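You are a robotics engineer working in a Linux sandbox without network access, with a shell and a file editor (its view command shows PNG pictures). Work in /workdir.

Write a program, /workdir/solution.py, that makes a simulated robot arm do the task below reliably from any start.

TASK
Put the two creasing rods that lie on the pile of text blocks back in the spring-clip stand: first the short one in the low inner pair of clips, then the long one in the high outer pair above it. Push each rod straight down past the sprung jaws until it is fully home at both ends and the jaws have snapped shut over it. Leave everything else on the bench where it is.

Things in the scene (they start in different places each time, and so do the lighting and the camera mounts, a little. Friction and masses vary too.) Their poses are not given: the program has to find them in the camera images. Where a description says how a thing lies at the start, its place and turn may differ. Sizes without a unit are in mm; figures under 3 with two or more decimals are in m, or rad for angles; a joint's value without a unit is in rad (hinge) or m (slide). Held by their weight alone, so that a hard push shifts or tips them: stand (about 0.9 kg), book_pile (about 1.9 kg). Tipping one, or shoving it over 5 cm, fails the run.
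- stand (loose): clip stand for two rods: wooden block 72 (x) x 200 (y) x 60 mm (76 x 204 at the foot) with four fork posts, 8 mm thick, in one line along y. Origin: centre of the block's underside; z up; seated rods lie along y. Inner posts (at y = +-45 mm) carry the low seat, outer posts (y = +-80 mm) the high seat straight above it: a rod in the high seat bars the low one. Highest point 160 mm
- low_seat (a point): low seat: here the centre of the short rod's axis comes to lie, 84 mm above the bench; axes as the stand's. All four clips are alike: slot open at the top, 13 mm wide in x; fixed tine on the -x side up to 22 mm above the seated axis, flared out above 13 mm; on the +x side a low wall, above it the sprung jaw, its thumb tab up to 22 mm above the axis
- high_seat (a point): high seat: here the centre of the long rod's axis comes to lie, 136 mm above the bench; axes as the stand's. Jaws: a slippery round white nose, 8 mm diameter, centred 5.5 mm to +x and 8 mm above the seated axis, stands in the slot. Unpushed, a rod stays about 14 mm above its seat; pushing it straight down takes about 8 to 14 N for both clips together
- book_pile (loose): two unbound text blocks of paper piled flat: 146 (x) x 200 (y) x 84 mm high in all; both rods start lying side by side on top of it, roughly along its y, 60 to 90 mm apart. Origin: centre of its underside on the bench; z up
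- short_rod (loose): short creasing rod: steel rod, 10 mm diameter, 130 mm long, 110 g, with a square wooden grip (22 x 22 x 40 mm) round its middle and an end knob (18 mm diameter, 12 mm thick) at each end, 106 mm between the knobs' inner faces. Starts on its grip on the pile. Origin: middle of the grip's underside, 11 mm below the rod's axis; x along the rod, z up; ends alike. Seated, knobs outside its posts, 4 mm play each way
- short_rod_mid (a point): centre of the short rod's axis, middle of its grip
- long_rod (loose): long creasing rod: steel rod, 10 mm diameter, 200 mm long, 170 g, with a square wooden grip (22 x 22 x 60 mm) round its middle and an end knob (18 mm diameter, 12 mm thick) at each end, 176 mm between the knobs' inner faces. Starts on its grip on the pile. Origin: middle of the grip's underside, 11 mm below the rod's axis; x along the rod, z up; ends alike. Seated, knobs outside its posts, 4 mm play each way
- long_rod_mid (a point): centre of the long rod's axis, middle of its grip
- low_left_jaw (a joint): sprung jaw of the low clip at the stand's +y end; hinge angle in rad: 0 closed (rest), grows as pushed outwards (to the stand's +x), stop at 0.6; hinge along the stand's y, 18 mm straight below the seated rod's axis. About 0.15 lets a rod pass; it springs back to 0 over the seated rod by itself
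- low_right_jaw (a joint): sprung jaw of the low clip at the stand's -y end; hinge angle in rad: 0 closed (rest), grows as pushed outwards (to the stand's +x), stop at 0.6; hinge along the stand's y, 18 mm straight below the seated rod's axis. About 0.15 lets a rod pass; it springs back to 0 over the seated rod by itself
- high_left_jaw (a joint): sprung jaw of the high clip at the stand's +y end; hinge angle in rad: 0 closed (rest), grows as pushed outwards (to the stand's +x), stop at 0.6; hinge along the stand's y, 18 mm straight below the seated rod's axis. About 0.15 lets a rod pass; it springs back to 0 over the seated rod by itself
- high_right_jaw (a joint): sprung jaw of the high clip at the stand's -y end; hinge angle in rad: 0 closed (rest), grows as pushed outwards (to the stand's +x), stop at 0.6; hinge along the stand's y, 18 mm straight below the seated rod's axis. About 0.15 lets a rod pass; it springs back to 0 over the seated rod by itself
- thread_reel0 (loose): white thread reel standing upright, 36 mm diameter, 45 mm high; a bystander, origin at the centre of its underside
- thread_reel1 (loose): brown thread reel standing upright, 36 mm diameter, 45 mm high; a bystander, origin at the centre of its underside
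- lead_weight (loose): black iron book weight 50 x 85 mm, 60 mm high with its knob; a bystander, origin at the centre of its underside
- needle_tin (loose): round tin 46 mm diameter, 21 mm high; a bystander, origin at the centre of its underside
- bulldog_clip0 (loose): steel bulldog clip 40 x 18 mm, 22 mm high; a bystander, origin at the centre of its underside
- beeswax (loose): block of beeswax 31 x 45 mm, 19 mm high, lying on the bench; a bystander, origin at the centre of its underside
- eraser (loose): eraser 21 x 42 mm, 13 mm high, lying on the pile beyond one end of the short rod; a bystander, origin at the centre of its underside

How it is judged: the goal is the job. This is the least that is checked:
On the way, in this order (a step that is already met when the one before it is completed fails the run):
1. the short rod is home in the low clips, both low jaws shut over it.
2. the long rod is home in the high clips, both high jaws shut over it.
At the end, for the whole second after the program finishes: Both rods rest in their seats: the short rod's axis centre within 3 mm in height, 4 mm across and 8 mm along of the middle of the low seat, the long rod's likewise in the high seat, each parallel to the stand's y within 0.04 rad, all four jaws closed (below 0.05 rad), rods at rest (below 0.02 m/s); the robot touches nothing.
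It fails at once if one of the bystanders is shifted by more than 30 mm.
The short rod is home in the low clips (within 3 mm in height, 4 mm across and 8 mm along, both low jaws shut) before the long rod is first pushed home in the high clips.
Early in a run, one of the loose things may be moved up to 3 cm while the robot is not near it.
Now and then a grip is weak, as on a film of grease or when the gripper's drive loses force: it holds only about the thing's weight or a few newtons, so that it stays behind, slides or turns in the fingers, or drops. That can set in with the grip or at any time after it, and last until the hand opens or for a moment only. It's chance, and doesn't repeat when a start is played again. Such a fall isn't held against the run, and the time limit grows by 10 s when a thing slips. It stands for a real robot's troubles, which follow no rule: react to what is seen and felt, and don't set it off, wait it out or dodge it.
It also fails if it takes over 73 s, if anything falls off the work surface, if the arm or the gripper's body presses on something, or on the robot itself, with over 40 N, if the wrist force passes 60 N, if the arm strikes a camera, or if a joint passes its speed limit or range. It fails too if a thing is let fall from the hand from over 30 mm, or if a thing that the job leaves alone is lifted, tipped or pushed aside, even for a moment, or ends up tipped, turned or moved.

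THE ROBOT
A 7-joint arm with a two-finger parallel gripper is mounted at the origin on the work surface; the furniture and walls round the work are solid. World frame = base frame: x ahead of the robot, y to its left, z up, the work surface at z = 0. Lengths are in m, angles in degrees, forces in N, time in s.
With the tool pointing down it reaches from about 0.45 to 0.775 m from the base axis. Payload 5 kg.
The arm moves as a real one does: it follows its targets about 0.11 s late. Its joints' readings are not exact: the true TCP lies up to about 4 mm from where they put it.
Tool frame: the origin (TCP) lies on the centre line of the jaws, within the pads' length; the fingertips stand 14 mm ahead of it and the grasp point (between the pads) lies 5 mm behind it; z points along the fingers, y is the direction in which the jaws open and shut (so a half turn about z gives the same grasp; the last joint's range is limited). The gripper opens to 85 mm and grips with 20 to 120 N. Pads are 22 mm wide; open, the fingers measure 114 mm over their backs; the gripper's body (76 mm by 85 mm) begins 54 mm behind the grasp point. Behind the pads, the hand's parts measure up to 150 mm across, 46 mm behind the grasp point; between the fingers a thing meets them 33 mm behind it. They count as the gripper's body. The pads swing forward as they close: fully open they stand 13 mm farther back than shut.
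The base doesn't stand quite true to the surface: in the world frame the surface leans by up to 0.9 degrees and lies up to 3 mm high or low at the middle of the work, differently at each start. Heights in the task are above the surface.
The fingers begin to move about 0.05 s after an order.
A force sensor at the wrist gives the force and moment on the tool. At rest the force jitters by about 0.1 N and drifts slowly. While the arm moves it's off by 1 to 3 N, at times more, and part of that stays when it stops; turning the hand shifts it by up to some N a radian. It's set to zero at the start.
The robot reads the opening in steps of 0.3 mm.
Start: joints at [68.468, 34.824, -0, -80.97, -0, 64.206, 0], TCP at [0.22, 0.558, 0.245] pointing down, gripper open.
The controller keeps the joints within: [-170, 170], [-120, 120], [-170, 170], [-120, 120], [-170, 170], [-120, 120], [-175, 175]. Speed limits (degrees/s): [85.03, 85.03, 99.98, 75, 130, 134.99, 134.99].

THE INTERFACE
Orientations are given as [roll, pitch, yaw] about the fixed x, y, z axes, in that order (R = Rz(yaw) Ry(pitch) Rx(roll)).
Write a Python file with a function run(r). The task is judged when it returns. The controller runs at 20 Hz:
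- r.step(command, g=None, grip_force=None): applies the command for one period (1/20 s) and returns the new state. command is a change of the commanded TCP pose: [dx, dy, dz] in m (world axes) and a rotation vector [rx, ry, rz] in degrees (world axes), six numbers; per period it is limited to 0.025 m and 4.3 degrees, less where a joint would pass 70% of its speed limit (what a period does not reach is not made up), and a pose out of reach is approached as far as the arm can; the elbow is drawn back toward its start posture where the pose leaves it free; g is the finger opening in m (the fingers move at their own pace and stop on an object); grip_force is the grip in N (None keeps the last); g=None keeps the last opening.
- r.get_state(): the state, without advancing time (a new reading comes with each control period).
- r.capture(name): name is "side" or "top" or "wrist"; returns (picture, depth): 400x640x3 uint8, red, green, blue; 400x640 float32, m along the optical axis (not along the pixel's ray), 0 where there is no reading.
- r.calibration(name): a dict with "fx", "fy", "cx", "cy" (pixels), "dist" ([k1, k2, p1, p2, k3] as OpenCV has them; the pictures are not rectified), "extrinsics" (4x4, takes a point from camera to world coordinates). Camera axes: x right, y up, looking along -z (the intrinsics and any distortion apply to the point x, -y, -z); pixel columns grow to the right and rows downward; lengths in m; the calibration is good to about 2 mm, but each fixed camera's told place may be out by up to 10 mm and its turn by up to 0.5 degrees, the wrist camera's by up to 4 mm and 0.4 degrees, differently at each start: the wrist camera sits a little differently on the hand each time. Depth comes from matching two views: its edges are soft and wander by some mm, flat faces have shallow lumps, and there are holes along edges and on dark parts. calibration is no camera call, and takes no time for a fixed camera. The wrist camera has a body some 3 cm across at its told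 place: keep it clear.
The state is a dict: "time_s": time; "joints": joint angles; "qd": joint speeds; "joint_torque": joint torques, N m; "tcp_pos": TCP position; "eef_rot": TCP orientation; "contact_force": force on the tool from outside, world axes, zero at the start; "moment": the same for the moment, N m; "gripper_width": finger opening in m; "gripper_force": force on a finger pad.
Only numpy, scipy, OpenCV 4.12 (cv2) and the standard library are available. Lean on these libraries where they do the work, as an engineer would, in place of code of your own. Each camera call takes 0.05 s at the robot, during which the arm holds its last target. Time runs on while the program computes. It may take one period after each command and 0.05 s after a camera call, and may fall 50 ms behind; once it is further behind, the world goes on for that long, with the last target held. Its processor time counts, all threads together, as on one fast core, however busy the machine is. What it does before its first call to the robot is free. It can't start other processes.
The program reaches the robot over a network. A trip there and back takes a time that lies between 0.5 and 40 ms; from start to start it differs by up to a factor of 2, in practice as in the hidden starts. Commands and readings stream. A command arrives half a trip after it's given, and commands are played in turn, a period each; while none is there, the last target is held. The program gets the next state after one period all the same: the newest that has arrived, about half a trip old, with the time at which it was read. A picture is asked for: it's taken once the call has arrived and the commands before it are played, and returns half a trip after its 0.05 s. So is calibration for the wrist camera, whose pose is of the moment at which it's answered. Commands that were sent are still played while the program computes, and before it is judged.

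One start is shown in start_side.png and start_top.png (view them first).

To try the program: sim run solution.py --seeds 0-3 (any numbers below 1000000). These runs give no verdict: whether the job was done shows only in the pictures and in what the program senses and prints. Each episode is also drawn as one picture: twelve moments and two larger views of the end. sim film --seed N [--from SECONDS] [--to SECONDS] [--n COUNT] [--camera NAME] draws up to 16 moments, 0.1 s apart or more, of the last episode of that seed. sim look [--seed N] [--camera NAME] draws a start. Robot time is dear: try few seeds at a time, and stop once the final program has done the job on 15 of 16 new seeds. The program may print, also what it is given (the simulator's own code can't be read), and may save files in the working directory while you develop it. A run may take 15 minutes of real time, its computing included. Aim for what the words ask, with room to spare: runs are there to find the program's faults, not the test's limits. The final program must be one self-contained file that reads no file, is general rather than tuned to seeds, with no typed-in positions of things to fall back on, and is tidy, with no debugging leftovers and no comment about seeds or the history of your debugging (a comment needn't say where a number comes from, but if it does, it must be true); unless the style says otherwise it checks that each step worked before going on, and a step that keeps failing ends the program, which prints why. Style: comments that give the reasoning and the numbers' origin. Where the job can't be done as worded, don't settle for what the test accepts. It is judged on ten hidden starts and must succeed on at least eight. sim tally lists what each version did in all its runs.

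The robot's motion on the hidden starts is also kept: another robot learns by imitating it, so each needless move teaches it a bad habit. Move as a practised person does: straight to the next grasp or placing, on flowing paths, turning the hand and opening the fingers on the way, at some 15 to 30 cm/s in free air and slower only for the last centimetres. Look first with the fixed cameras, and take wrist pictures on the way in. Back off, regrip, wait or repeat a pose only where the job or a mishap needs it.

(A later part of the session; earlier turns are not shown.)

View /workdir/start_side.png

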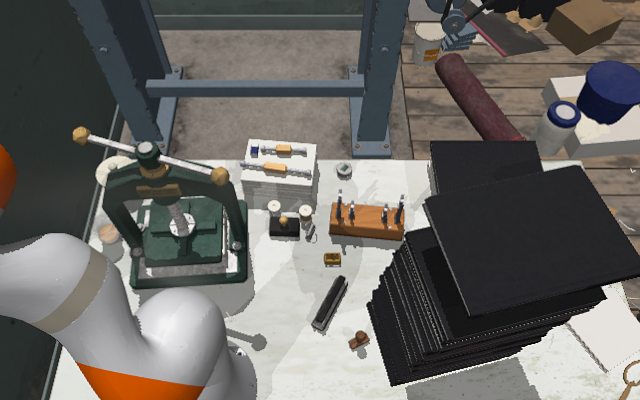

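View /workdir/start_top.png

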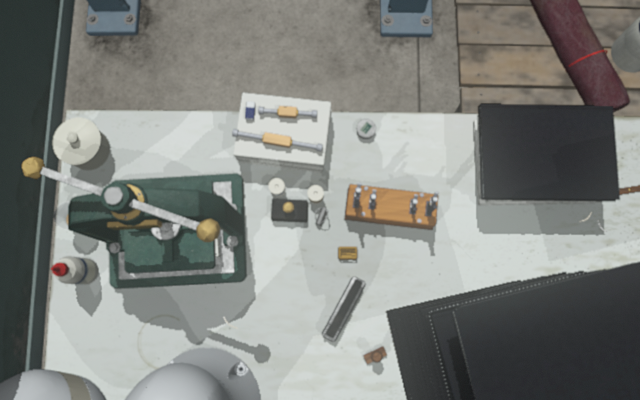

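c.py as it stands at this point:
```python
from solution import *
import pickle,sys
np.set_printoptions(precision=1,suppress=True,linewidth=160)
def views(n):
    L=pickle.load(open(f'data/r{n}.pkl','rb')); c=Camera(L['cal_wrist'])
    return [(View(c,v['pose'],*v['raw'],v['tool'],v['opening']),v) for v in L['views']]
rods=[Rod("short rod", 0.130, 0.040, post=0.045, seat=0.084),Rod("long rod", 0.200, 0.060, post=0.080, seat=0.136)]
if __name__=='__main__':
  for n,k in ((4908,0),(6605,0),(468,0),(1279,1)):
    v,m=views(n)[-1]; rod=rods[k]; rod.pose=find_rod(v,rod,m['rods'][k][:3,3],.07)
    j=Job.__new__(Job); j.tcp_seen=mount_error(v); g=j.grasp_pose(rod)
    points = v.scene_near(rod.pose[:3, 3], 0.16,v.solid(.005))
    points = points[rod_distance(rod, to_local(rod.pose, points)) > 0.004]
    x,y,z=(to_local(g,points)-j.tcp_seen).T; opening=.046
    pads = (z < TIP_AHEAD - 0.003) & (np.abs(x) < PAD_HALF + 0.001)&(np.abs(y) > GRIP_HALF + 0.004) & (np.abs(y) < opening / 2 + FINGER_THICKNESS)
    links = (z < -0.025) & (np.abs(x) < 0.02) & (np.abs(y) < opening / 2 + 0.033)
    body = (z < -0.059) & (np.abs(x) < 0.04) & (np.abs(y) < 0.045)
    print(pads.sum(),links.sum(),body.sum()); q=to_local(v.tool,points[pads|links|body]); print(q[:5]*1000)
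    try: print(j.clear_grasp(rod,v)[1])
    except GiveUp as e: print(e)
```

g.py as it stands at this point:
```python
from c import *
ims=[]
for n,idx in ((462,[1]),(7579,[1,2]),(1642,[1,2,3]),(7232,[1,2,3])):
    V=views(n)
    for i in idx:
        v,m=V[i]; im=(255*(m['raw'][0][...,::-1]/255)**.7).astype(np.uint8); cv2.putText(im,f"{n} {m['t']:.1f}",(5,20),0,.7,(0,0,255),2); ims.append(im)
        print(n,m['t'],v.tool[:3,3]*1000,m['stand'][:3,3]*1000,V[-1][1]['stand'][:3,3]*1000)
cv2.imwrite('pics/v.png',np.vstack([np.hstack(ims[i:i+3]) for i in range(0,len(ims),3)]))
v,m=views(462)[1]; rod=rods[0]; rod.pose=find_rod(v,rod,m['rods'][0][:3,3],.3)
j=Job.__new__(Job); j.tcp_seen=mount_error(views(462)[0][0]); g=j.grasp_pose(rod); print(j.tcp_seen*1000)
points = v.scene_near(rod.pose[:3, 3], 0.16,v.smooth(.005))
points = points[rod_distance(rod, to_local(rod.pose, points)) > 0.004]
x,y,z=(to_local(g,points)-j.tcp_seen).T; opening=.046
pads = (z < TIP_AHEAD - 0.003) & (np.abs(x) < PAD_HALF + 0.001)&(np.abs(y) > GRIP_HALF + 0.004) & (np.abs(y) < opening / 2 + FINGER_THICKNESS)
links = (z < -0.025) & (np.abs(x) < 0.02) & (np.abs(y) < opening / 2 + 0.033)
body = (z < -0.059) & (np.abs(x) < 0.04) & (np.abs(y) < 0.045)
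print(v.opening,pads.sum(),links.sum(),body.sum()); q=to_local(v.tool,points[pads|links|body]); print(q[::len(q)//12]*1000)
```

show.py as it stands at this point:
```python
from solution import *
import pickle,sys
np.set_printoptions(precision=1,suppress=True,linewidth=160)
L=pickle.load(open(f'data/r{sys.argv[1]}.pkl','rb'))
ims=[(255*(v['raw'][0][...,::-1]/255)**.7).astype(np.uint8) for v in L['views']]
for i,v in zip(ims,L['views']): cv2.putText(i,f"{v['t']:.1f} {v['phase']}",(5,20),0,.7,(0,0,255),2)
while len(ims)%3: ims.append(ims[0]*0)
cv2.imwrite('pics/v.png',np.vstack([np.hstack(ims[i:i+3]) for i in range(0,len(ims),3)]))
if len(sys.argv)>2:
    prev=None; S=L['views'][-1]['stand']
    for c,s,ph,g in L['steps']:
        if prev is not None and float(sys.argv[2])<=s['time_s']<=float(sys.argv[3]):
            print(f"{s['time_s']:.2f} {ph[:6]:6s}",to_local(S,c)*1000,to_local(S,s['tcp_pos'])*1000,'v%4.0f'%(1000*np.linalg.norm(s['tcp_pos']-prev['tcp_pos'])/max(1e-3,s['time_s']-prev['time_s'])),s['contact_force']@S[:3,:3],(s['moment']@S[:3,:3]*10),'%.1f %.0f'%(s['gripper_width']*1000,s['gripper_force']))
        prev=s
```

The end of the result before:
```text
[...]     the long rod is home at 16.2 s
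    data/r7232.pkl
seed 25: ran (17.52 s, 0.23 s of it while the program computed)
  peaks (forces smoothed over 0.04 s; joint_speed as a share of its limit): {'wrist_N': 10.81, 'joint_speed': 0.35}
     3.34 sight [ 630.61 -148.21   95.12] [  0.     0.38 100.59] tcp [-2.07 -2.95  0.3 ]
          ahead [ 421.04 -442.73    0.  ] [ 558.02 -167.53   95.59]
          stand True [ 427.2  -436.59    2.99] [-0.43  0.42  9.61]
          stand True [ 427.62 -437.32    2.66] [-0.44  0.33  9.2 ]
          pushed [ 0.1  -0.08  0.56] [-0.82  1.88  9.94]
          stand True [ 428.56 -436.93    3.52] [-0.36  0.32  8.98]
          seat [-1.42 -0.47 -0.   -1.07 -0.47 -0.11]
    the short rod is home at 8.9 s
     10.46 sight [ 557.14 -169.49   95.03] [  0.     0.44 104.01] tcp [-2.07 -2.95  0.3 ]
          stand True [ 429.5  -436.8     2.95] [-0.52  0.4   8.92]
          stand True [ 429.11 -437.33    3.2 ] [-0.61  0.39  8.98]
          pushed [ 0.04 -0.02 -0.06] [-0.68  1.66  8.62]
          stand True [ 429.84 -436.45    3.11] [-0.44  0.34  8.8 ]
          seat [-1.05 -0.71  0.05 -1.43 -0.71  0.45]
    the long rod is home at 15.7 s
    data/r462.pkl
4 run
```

```bash
cd /workdir; cat > g.py <<'E'
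from c import *
for n in (7232,1642):
    L=pickle.load(open(f'data/r{n}.pkl','rb')); c=Camera(L['cal_top']); ims=[]
    for name,raw in L['raw']:
        if name=='top':
            v=View(c,c.pose,*raw); s=rough_stand(v); print(n,s[:3,3]*1000,[(l,w) for _,l,w in rough_wood(v,.06,.018,600)]); ims.append(raw[0][...,::-1])
    print(L['views'][0]['rods'][0][:3,3]*1000)
    if n==7232: cv2.imwrite('pics/t.png',np.hstack(ims))
E
python3 g.py; python3 show.py 1642 11.6 13.9; echo;  python3 show.py 462 4.0 6.6
```

View /workdir/pics/t.png

```text
7232 [608.5 -70.2   0. ] [(0.1974082589149475, 0.06899885088205338)]
11.60 pick_u [-102.2 -215.5  124. ] [-102.4 -215.7  141.7] v 188 [-0.9  0.9  0.4] [ 0.2 -0.1  0.1] 45.9 0
11.65 pick_u [-102.1 -215.4  116.4] [-102.3 -215.7  132.5] v 184 [-0.6  0.2 -1.7] [ 0.3 -0.2  0. ] 45.9 0
11.70 pick_u [-102.  -215.4  110.3] [-102.2 -215.6  124.1] v 169 [ 0.2 -0.4 -1.5] [ 0.3 -0.2  0. ] 45.9 0
11.75 pick_u [-102.  -215.3  105.9] [-102.1 -215.4  116.8] v 146 [-0.7  0.1 -1.4] [ 0.2 -0.1  0.1] 45.9 0
11.80 pick_u [-101.9 -215.3  103.1] [-102.1 -215.3  110.9] v 119 [-0.8 -1.  -0.6] [ 0.2 -0.2  0. ] 45.9 0
11.85 pick_u [-101.9 -215.3  101.6] [-102.1 -215.3  106.5] v  88 [-0.8 -0.4 -1.3] [ 0.3 -0.1  0.1] 45.9 0
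11.90 pick_u [-101.9 -215.3  101.2] [-102.  -215.2  103.7] v  57 [-1.  -0.4 -1.5] [ 0.3 -0.1  0.1] 45.9 0
11.95 pick_u [-101.9 -215.3  101.1] [-102.  -215.2  102.1] v  32 [-0.9 -0.7 -0.6] [ 0.3 -0.2  0. ] 45.9 0
12.00 pick_u [-101.9 -215.3  101.1] [-101.9 -215.3  101.4] v  13 [-0.9 -0.5 -0.4] [ 0.3 -0.2  0.1] 40.2 0
12.05 pick_u [-101.9 -215.3  101.1] [-101.9 -215.3  101.2] v   4 [-0.7 -0.5  0. ] [ 0.2 -0.2  0. ] 32.7 0
12.10 pick_u [-101.9 -215.3  101.1] [-101.9 -215.3  101.1] v   2 [-0.6 -0.6  0. ] [ 0.2 -0.2 -0. ] 25.3 0
12.15 pick_u [-101.9 -215.3  101.1] [-101.8 -215.3  101.4] v   7 [ 0.8 -1.5  7.2] [ 1.3  0.3 -0. ] 20.1 79
12.20 pick_u [-101.9 -215.3  101.1] [-101.8 -215.4  101.4] v   1 [-1.8  0.8  7.6] [ 3.2  2.7 -0. ] 20.1 79
12.25 carry_ [-101.9 -215.3  101.4] [-101.7 -215.4  101.4] v   1 [-1.6  0.7  7.1] [ 3.   2.4 -0.1] 20.1 79
12.30 carry_ [-101.9 -215.3  103.5] [-101.8 -215.3  101.5] v   2 [-0.4 -0.5 -0. ] [ 0.4 -0.4 -0. ] 20.1 78
12.35 carry_ [-102.  -215.4  108.7] [-101.9 -215.2  102.3] v  16 [-0.8 -0.4 -3.8] [ 0.3 -0.1  0. ] 20.1 78
12.40 carry_ [-102.1 -215.4  117.7] [-102.1 -215.2  105. ] v  54 [-0.4 -0.8 -4.8] [ 0.2 -0.1  0. ] 21.2 27
12.45 carry_ [-102.3 -215.6  129.9] [-102.2 -215.1  110.7] v 114 [-1.2 -1.1 -3.7] [ 0.2 -0.   0. ] 21.8 5
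12.50 carry_ [-102.5 -215.7  144.3] [-102.4 -215.3  119.7] v 181 [-1.7 -1.1 -2.7] [ 0.2 -0.2  0. ] 21.5 0
12.55 carry_ [-102.6 -215.6  159.2] [-102.4 -215.4  131.7] v 239 [-0.7  0.1 -1.7] [ 0.1 -0.1  0.1] 13.5 0
12.60 carry_ [-102.7 -215.6  170.3] [-102.5 -215.6  145.4] v 274 [-0.6 -1.   0.6] [ 0.2 -0.1  0.1] 5.5 0
12.65 carry_ [-102.8 -215.5  177.8] [-102.5 -215.8  158.5] v 263 [-1.5 -1.6  1.8] [ 0.2 -0.2  0. ] 0.3 0
12.70 carry_ [-102.8 -215.5  181.5] [-102.5 -215.9  169.1] v 211 [-1.   0.2  2.4] [ 0.2 -0.2  0.1] 0.0 0
12.75 carry_ [-102.8 -215.5  181.5] [-102.5 -215.8  176.3] v 144 [-0.6 -0.   3.3] [ 0.3 -0.2  0. ] 0.0 0
12.80 search [-102.8 -215.5  181.5] [-102.5 -215.8  179.9] v  72 [-0.7 -0.   2. ] [ 0.2 -0.1  0. ] 0.0 0
12.85 search [-102.8 -215.5  181.5] [-102.6 -215.7  181.1] v  25 [-0.5 -0.5  0.9] [ 0.2 -0.2  0.1] 6.0 0
12.90 search [-102.8 -215.5  181.5] [-102.7 -215.6  181.4] v   7 [-0.7 -0.6  0.1] [ 0.2 -0.2  0.1] 13.2 0
12.95 search [-102.8 -215.5  181.5] [-102.8 -215.6  181.5] v   2 [-0.9 -0.4  0.2] [ 0.2 -0.1  0.2] 20.7 0
13.00 search [-102.8 -215.5  181.5] [-102.8 -215.6  181.5] v   1 [-0.9 -0.6  0.2] [ 0.2 -0.1  0.1] 28.4 0
13.05 search [-102.8 -215.5  181.5] [-102.8 -215.5  181.5] v   1 [-0.9 -0.5  0.1] [ 0.2 -0.1  0. ] 35.9 0
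13.10 search [-102.8 -215.5  181.5] [-102.8 -215.6  181.5] v   1 [-0.8 -0.5 -0. ] [ 0.2 -0.1  0.1] 43.3 0
13.20 pick_u [-102.9 -215.6  181.3] [-102.8 -215.6  181.5] v   0 [-0.8 -0.5  0.1] [ 0.3 -0.2  0.1] 45.9 0
13.25 pick_u [-103.1 -215.9  180.5] [-102.8 -215.6  181.4] v   1 [-0.9 -0.4  0.3] [ 0.2 -0.3  0.1] 45.9 0
13.30 pick_u [-103.4 -216.4  178.3] [-102.9 -215.7  181. ] v   9 [-0.8 -0.3  0.9] [ 0.3 -0.2  0.1] 45.9 0
13.35 pick_u [-103.5 -216.7  174.3] [-103.  -216.1  179.8] v  25 [-0.4 -0.4  1.1] [ 0.2 -0.2 -0. ] 45.9 0
13.40 pick_u [-103.5 -216.7  168.4] [-103.2 -216.5  177.4] v  50 [-0.3 -0.3  1.8] [ 0.1 -0.1  0.1] 45.9 0
13.45 pick_u [-103.4 -216.7  160.7] [-103.3 -216.8  173.2] v  84 [-0.9 -0.4  1.9] [ 0.1 -0.1  0.1] 45.9 0
13.50 pick_u [-103.2 -216.6  151.6] [-103.3 -216.9  167.2] v 120 [-0.6 -0.5  0.9] [ 0.1 -0.1  0.1] 45.9 0
13.55 pick_u [-103.1 -216.5  141.8] [-103.1 -216.8  159.6] v 152 [-1.3 -1.   1.2] [ 0.2 -0.1  0.1] 45.9 0
13.60 pick_u [-102.9 -216.4  131.9] [-103.1 -216.8  150.6] v 179 [-1.1 -1.2  0.8] [ 0.2 -0.1  0. ] 45.9 0
13.65 pick_u [-102.8 -216.3  122.7] [-103.  -216.6  141.2] v 190 [-1.4 -0.8  0.6] [ 0.1 -0.1  0. ] 45.9 0
13.70 pick_u [-102.7 -216.3  114.8] [-102.9 -216.5  131.6] v 190 [-1.6 -1.4 -0.2] [ 0.1 -0.1  0. ] 45.9 0
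13.75 pick_u [-102.6 -216.2  108.6] [-102.7 -216.4  122.8] v 176 [-0.6 -0.9 -1.2] [ 0.1 -0.2  0. ] 45.9 0
13.80 pick_u [-102.5 -216.2  104.4] [-102.7 -216.2  115.3] v 152 [ 0.1 -0.5 -2.2] [ 0.1 -0.2  0.1] 45.9 0
13.85 pick_u [-102.5 -216.2  102. ] [-102.7 -216.2  109.3] v 119 [-0.6 -0.3 -1.7] [ 0.2 -0.1  0.1] 45.9 0
13.90 pick_u [-102.5 -216.1  101. ] [-102.7 -216.   105.1] v  85 [-0.6 -0.5 -1.5] [ 0.2 -0.1 -0. ] 45.9 0

4.04 pick_u [240.5 250.8 121.5] [240.4 250.5 138. ] v 183 [ 0.6  0.7 -0.4] [-0.   0.1 -0. ] 45.9 0
4.09 pick_u [240.5 250.8 115. ] [240.5 250.7 129.4] v 172 [ 0.2 -0.4 -1.1] [-0.1  0.1  0. ] 45.9 0
4.14 pick_u [240.5 250.9 110.1] [240.5 250.7 121.9] v 151 [-0.1 -0.4 -0.5] [-0.1  0.  -0. ] 45.9 0
4.19 pick_u [240.6 250.9 106.8] [240.4 250.8 115.5] v 128 [ 0.2  0.1 -0.6] [-0.1  0.1 -0.1] 45.9 0
4.24 pick_u [240.6 250.9 104.9] [240.4 250.9 110.7] v  96 [-0.   0.6 -1.1] [-0.1  0.  -0. ] 45.9 0
4.29 pick_u [240.6 250.9 104.2] [240.4 250.9 107.3] v  67 [-0.1  0.4 -0.7] [-0.  0. -0.] 45.9 0
4.34 pick_u [240.6 250.9 104. ] [240.4 251.  105.4] v  39 [-0.3  0.3 -0.4] [-0.   0.1 -0. ] 45.9 0
4.39 pick_u [240.6 250.9 104. ] [240.4 250.9 104.5] v  18 [ 0.2  0.3 -0.1] [-0.   0.1 -0. ] 45.9 0
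4.50 look_a [240.6 250.9 104. ] [240.5 251.  104.1] v   4 [0.3 0.2 0.1] [-0.   0.1 -0. ] 31.6 0
4.55 look_a [240.6 250.9 104. ] [240.6 250.9 104.1] v   2 [ 0.6 -0.1  0.7] [-0.4  2.3  0. ] 24.1 1
4.60 look_a [240.6 250.9 104. ] [240.7 250.9 104.3] v   6 [-0.9  0.9  7.5] [ 0.6  1.7 -0.1] 20.1 78
4.65 look_a [240.6 250.9 104. ] [240.7 250.9 104.3] v   1 [-1.1  1.   8.1] [ 1.5  3.4 -0.2] 20.1 78
4.70 carry_ [240.6 250.9 104.3] [240.7 250.9 104.3] v   1 [-1.   0.9  7.2] [ 1.3  3.  -0.1] 20.1 78
4.75 carry_ [240.6 250.9 106.3] [240.7 250.9 104.4] v   2 [0.9 0.2 0. ] [-0.4 -0.8  0.1] 20.1 78
4.80 carry_ [240.5 250.9 111.4] [240.5 251.  105.2] v  15 [-0.1  0.3 -3. ] [-0.   0.1 -0. ] 20.1 78
4.85 carry_ [240.5 250.8 120. ] [240.3 251.  107.8] v  53 [ 0.3 -0.3 -3.7] [-0.   0.1 -0. ] 20.1 78
4.90 carry_ [240.4 250.7 131.9] [240.2 251.  113.3] v 110 [ 0.7  0.1 -4.8] [ 0.   0.1 -0. ] 20.1 78
4.95 carry_ [240.3 250.5 146.1] [240.2 250.9 122. ] v 175 [-0.   0.3 -3.4] [-0.   0.1 -0. ] 20.1 78
5.00 carry_ [240.1 250.3 161. ] [240.2 250.8 133.7] v 234 [-0.5  0.4 -3.1] [-0.   0.1 -0.1] 20.1 78
5.05 carry_ [239.5 249.5 174.9] [240.2 250.6 147.3] v 271 [ 0.3  0.6 -1.2] [ 0.1 -0.  -0.1] 20.1 78
5.10 carry_ [237.8 247.7 186.1] [240.  250.2 161.4] v 282 [ 0.3 -0.1  0.2] [ 0.3 -0.3 -0. ] 20.1 78
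5.15 carry_ [234.7 244.3 193.9] [239.2 249.  174.4] v 262 [0.4 0.2 1.9] [ 0.6 -0.5  0. ] 20.1 78
5.20 carry_ [229.8 239.2 198.1] [237.3 246.8 185. ] v 220 [0.9 2.5 2.1] [ 0.9 -0.8 -0.1] 20.1 78
5.25 carry_ [223.2 232.1 199.5] [234.  243.2 192.4] v 178 [1.4 2.4 2.9] [ 1.  -0.8  0.1] 20.1 78
5.30 carry_ [215.1 223.5 199.4] [229.  237.9 196.7] v 169 [1.8 1.7 1.5] [ 1.  -0.8 -0.1] 20.1 78
5.35 carry_ [205.7 213.5 199.3] [222.4 230.8 198.6] v 198 [ 2.8  2.  -1. ] [ 0.9 -0.8 -0.1] 20.1 78
5.40 carry_ [195.6 202.7 199.1] [214.2 222.2 199.1] v 238 [ 2.5  2.  -0.9] [ 0.7 -0.4 -0. ] 20.1 78
5.45 carry_ [185.3 191.8 198.9] [205.  212.4 199.2] v 269 [ 2.   0.2 -2.2] [ 0.3 -0.2 -0.1] 20.1 78
5.50 carry_ [175.1 180.8 198.7] [195.1 201.8 199. ] v 290 [ 0.4 -0.6 -1.9] [ 0.1 -0.  -0. ] 20.1 78
5.55 carry_ [164.8 169.9 198.5] [185.  191.  198.9] v 296 [ 0.4  0.3 -0.3] [ 0.   0.1 -0. ] 20.1 78
5.60 carry_ [154.6 159.  198.4] [174.7 180.1 198.7] v 299 [-0.2  0.6 -1.9] [-0.1  0.2 -0. ] 20.1 78
5.65 carry_ [144.3 148.  198.2] [164.5 169.2 198.5] v 299 [-0.1  1.1  0.1] [-0.1  0.1 -0. ] 20.1 78
5.70 carry_ [134.  137.1 198. ] [154.2 158.2 198.3] v 302 [ 0.2 -0.5 -0.3] [-0.1  0.1 -0. ] 20.1 78
5.75 carry_ [123.8 126.1 197.8] [144.  147.3 198.1] v 299 [ 1.  -0.2 -1.3] [-0.   0.1 -0. ] 20.1 78
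5.80 carry_ [113.5 115.2 197.6] [133.7 136.3 197.9] v 301 [-0.2 -0.5 -0.9] [-0.1  0.1 -0.1] 20.1 78
5.85 carry_ [103.2 104.3 197.4] [123.4 125.4 197.8] v 300 [-0.7  0.8 -0.8] [-0.1  0.1 -0.1] 20.1 78
5.90 carry_ [ 93.   93.3 197.2] [113.1 114.5 197.6] v 300 [-0.9  0.8 -0.9] [-0.1  0.2 -0. ] 20.1 78
5.95 carry_ [ 82.7  82.4 197. ] [102.9 103.5 197.4] v 299 [ 0.2  0.9 -1.5] [-0.1  0.2 -0. ] 20.1 78
6.00 carry_ [ 72.5  71.4 196.9] [ 92.6  92.7 197.2] v 299 [ 0.4  0.7 -1. ] [-0.1  0.1 -0.1] 20.1 78
6.05 carry_ [ 62.2  60.5 196.7] [ 82.3  81.7 197. ] v 301 [-0.5  2.2 -2.1] [-0.   0.2 -0. ] 20.1 78
6.10 carry_ [ 51.9  49.6 196.5] [ 72.1  70.8 196.8] v 299 [-1.3  1.  -1.6] [-0.1  0.1 -0. ] 20.1 78
6.15 carry_ [ 41.7  38.6 196.3] [ 61.8  59.8 196.7] v 301 [-0.5  1.1 -1.1] [-0.2  0.1 -0. ] 20.1 78
6.20 carry_ [ 31.4  27.7 196.1] [ 51.5  48.9 196.4] v 300 [ 0.1  1.7 -1.1] [-0.1  0.2 -0. ] 20.1 78
6.25 carry_ [ 21.3  16.9 195.9] [ 41.3  38.  196.3] v 299 [ 1.1  1.5 -0.9] [-0.1  0.2 -0. ] 20.1 78
6.30 carry_ [ 11.8   6.8 195.8] [ 31.1  27.1 196.1] v 299 [-0.3 -0.1 -0.9] [-0.3  0.3 -0.1] 20.1 78
6.35 carry_ [  3.6  -2.  195.6] [ 21.2  16.6 195.9] v 288 [ 0.  -0.1 -2.4] [-0.6  0.6 -0.1] 20.1 78
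6.40 carry_ [ -3.1  -9.1 195.5] [ 12.    6.8 195.7] v 269 [-1.  -0.8 -1.5] [-0.9  0.8 -0.1] 20.1 78
6.45 carry_ [ -8.1 -14.4 195.4] [  4.   -1.7 195.6] v 234 [-1.  -0.9 -0.8] [-1.  1. -0.] 20.1 78
6.50 carry_ [-11.3 -17.8 195.3] [ -2.6  -8.6 195.5] v 191 [-1.8 -1.4 -0.5] [-1.1  1.1  0. ] 20.1 78
6.55 carry_ [-13.  -19.6 195.3] [ -7.5 -13.7 195.4] v 141 [-1.7 -1.1 -1.5] [-1.2  1.1 -0.1] 20.1 78
6.60 carry_ [-13.6 -20.3 195.3] [-10.7 -17.1 195.3] v  94 [-1.2 -1.3 -1.5] [-0.9  1.  -0.1] 20.1 78
Traceback (most recent call last):
  File "/workdir/g.py", line 6, in <module>
    v=View(c,c.pose,*raw); s=rough_stand(v); print(n,s[:3,3]*1000,[(l,w) for _,l,w in rough_wood(v,.06,.018,600)]); ims.append(raw[0][...,::-1])
                                                     ~^^^^^^
TypeError: 'NoneType' object is not subscriptable
```

```text
The path /workdir/pics/t.png does not exist. Please provide a valid path.
```

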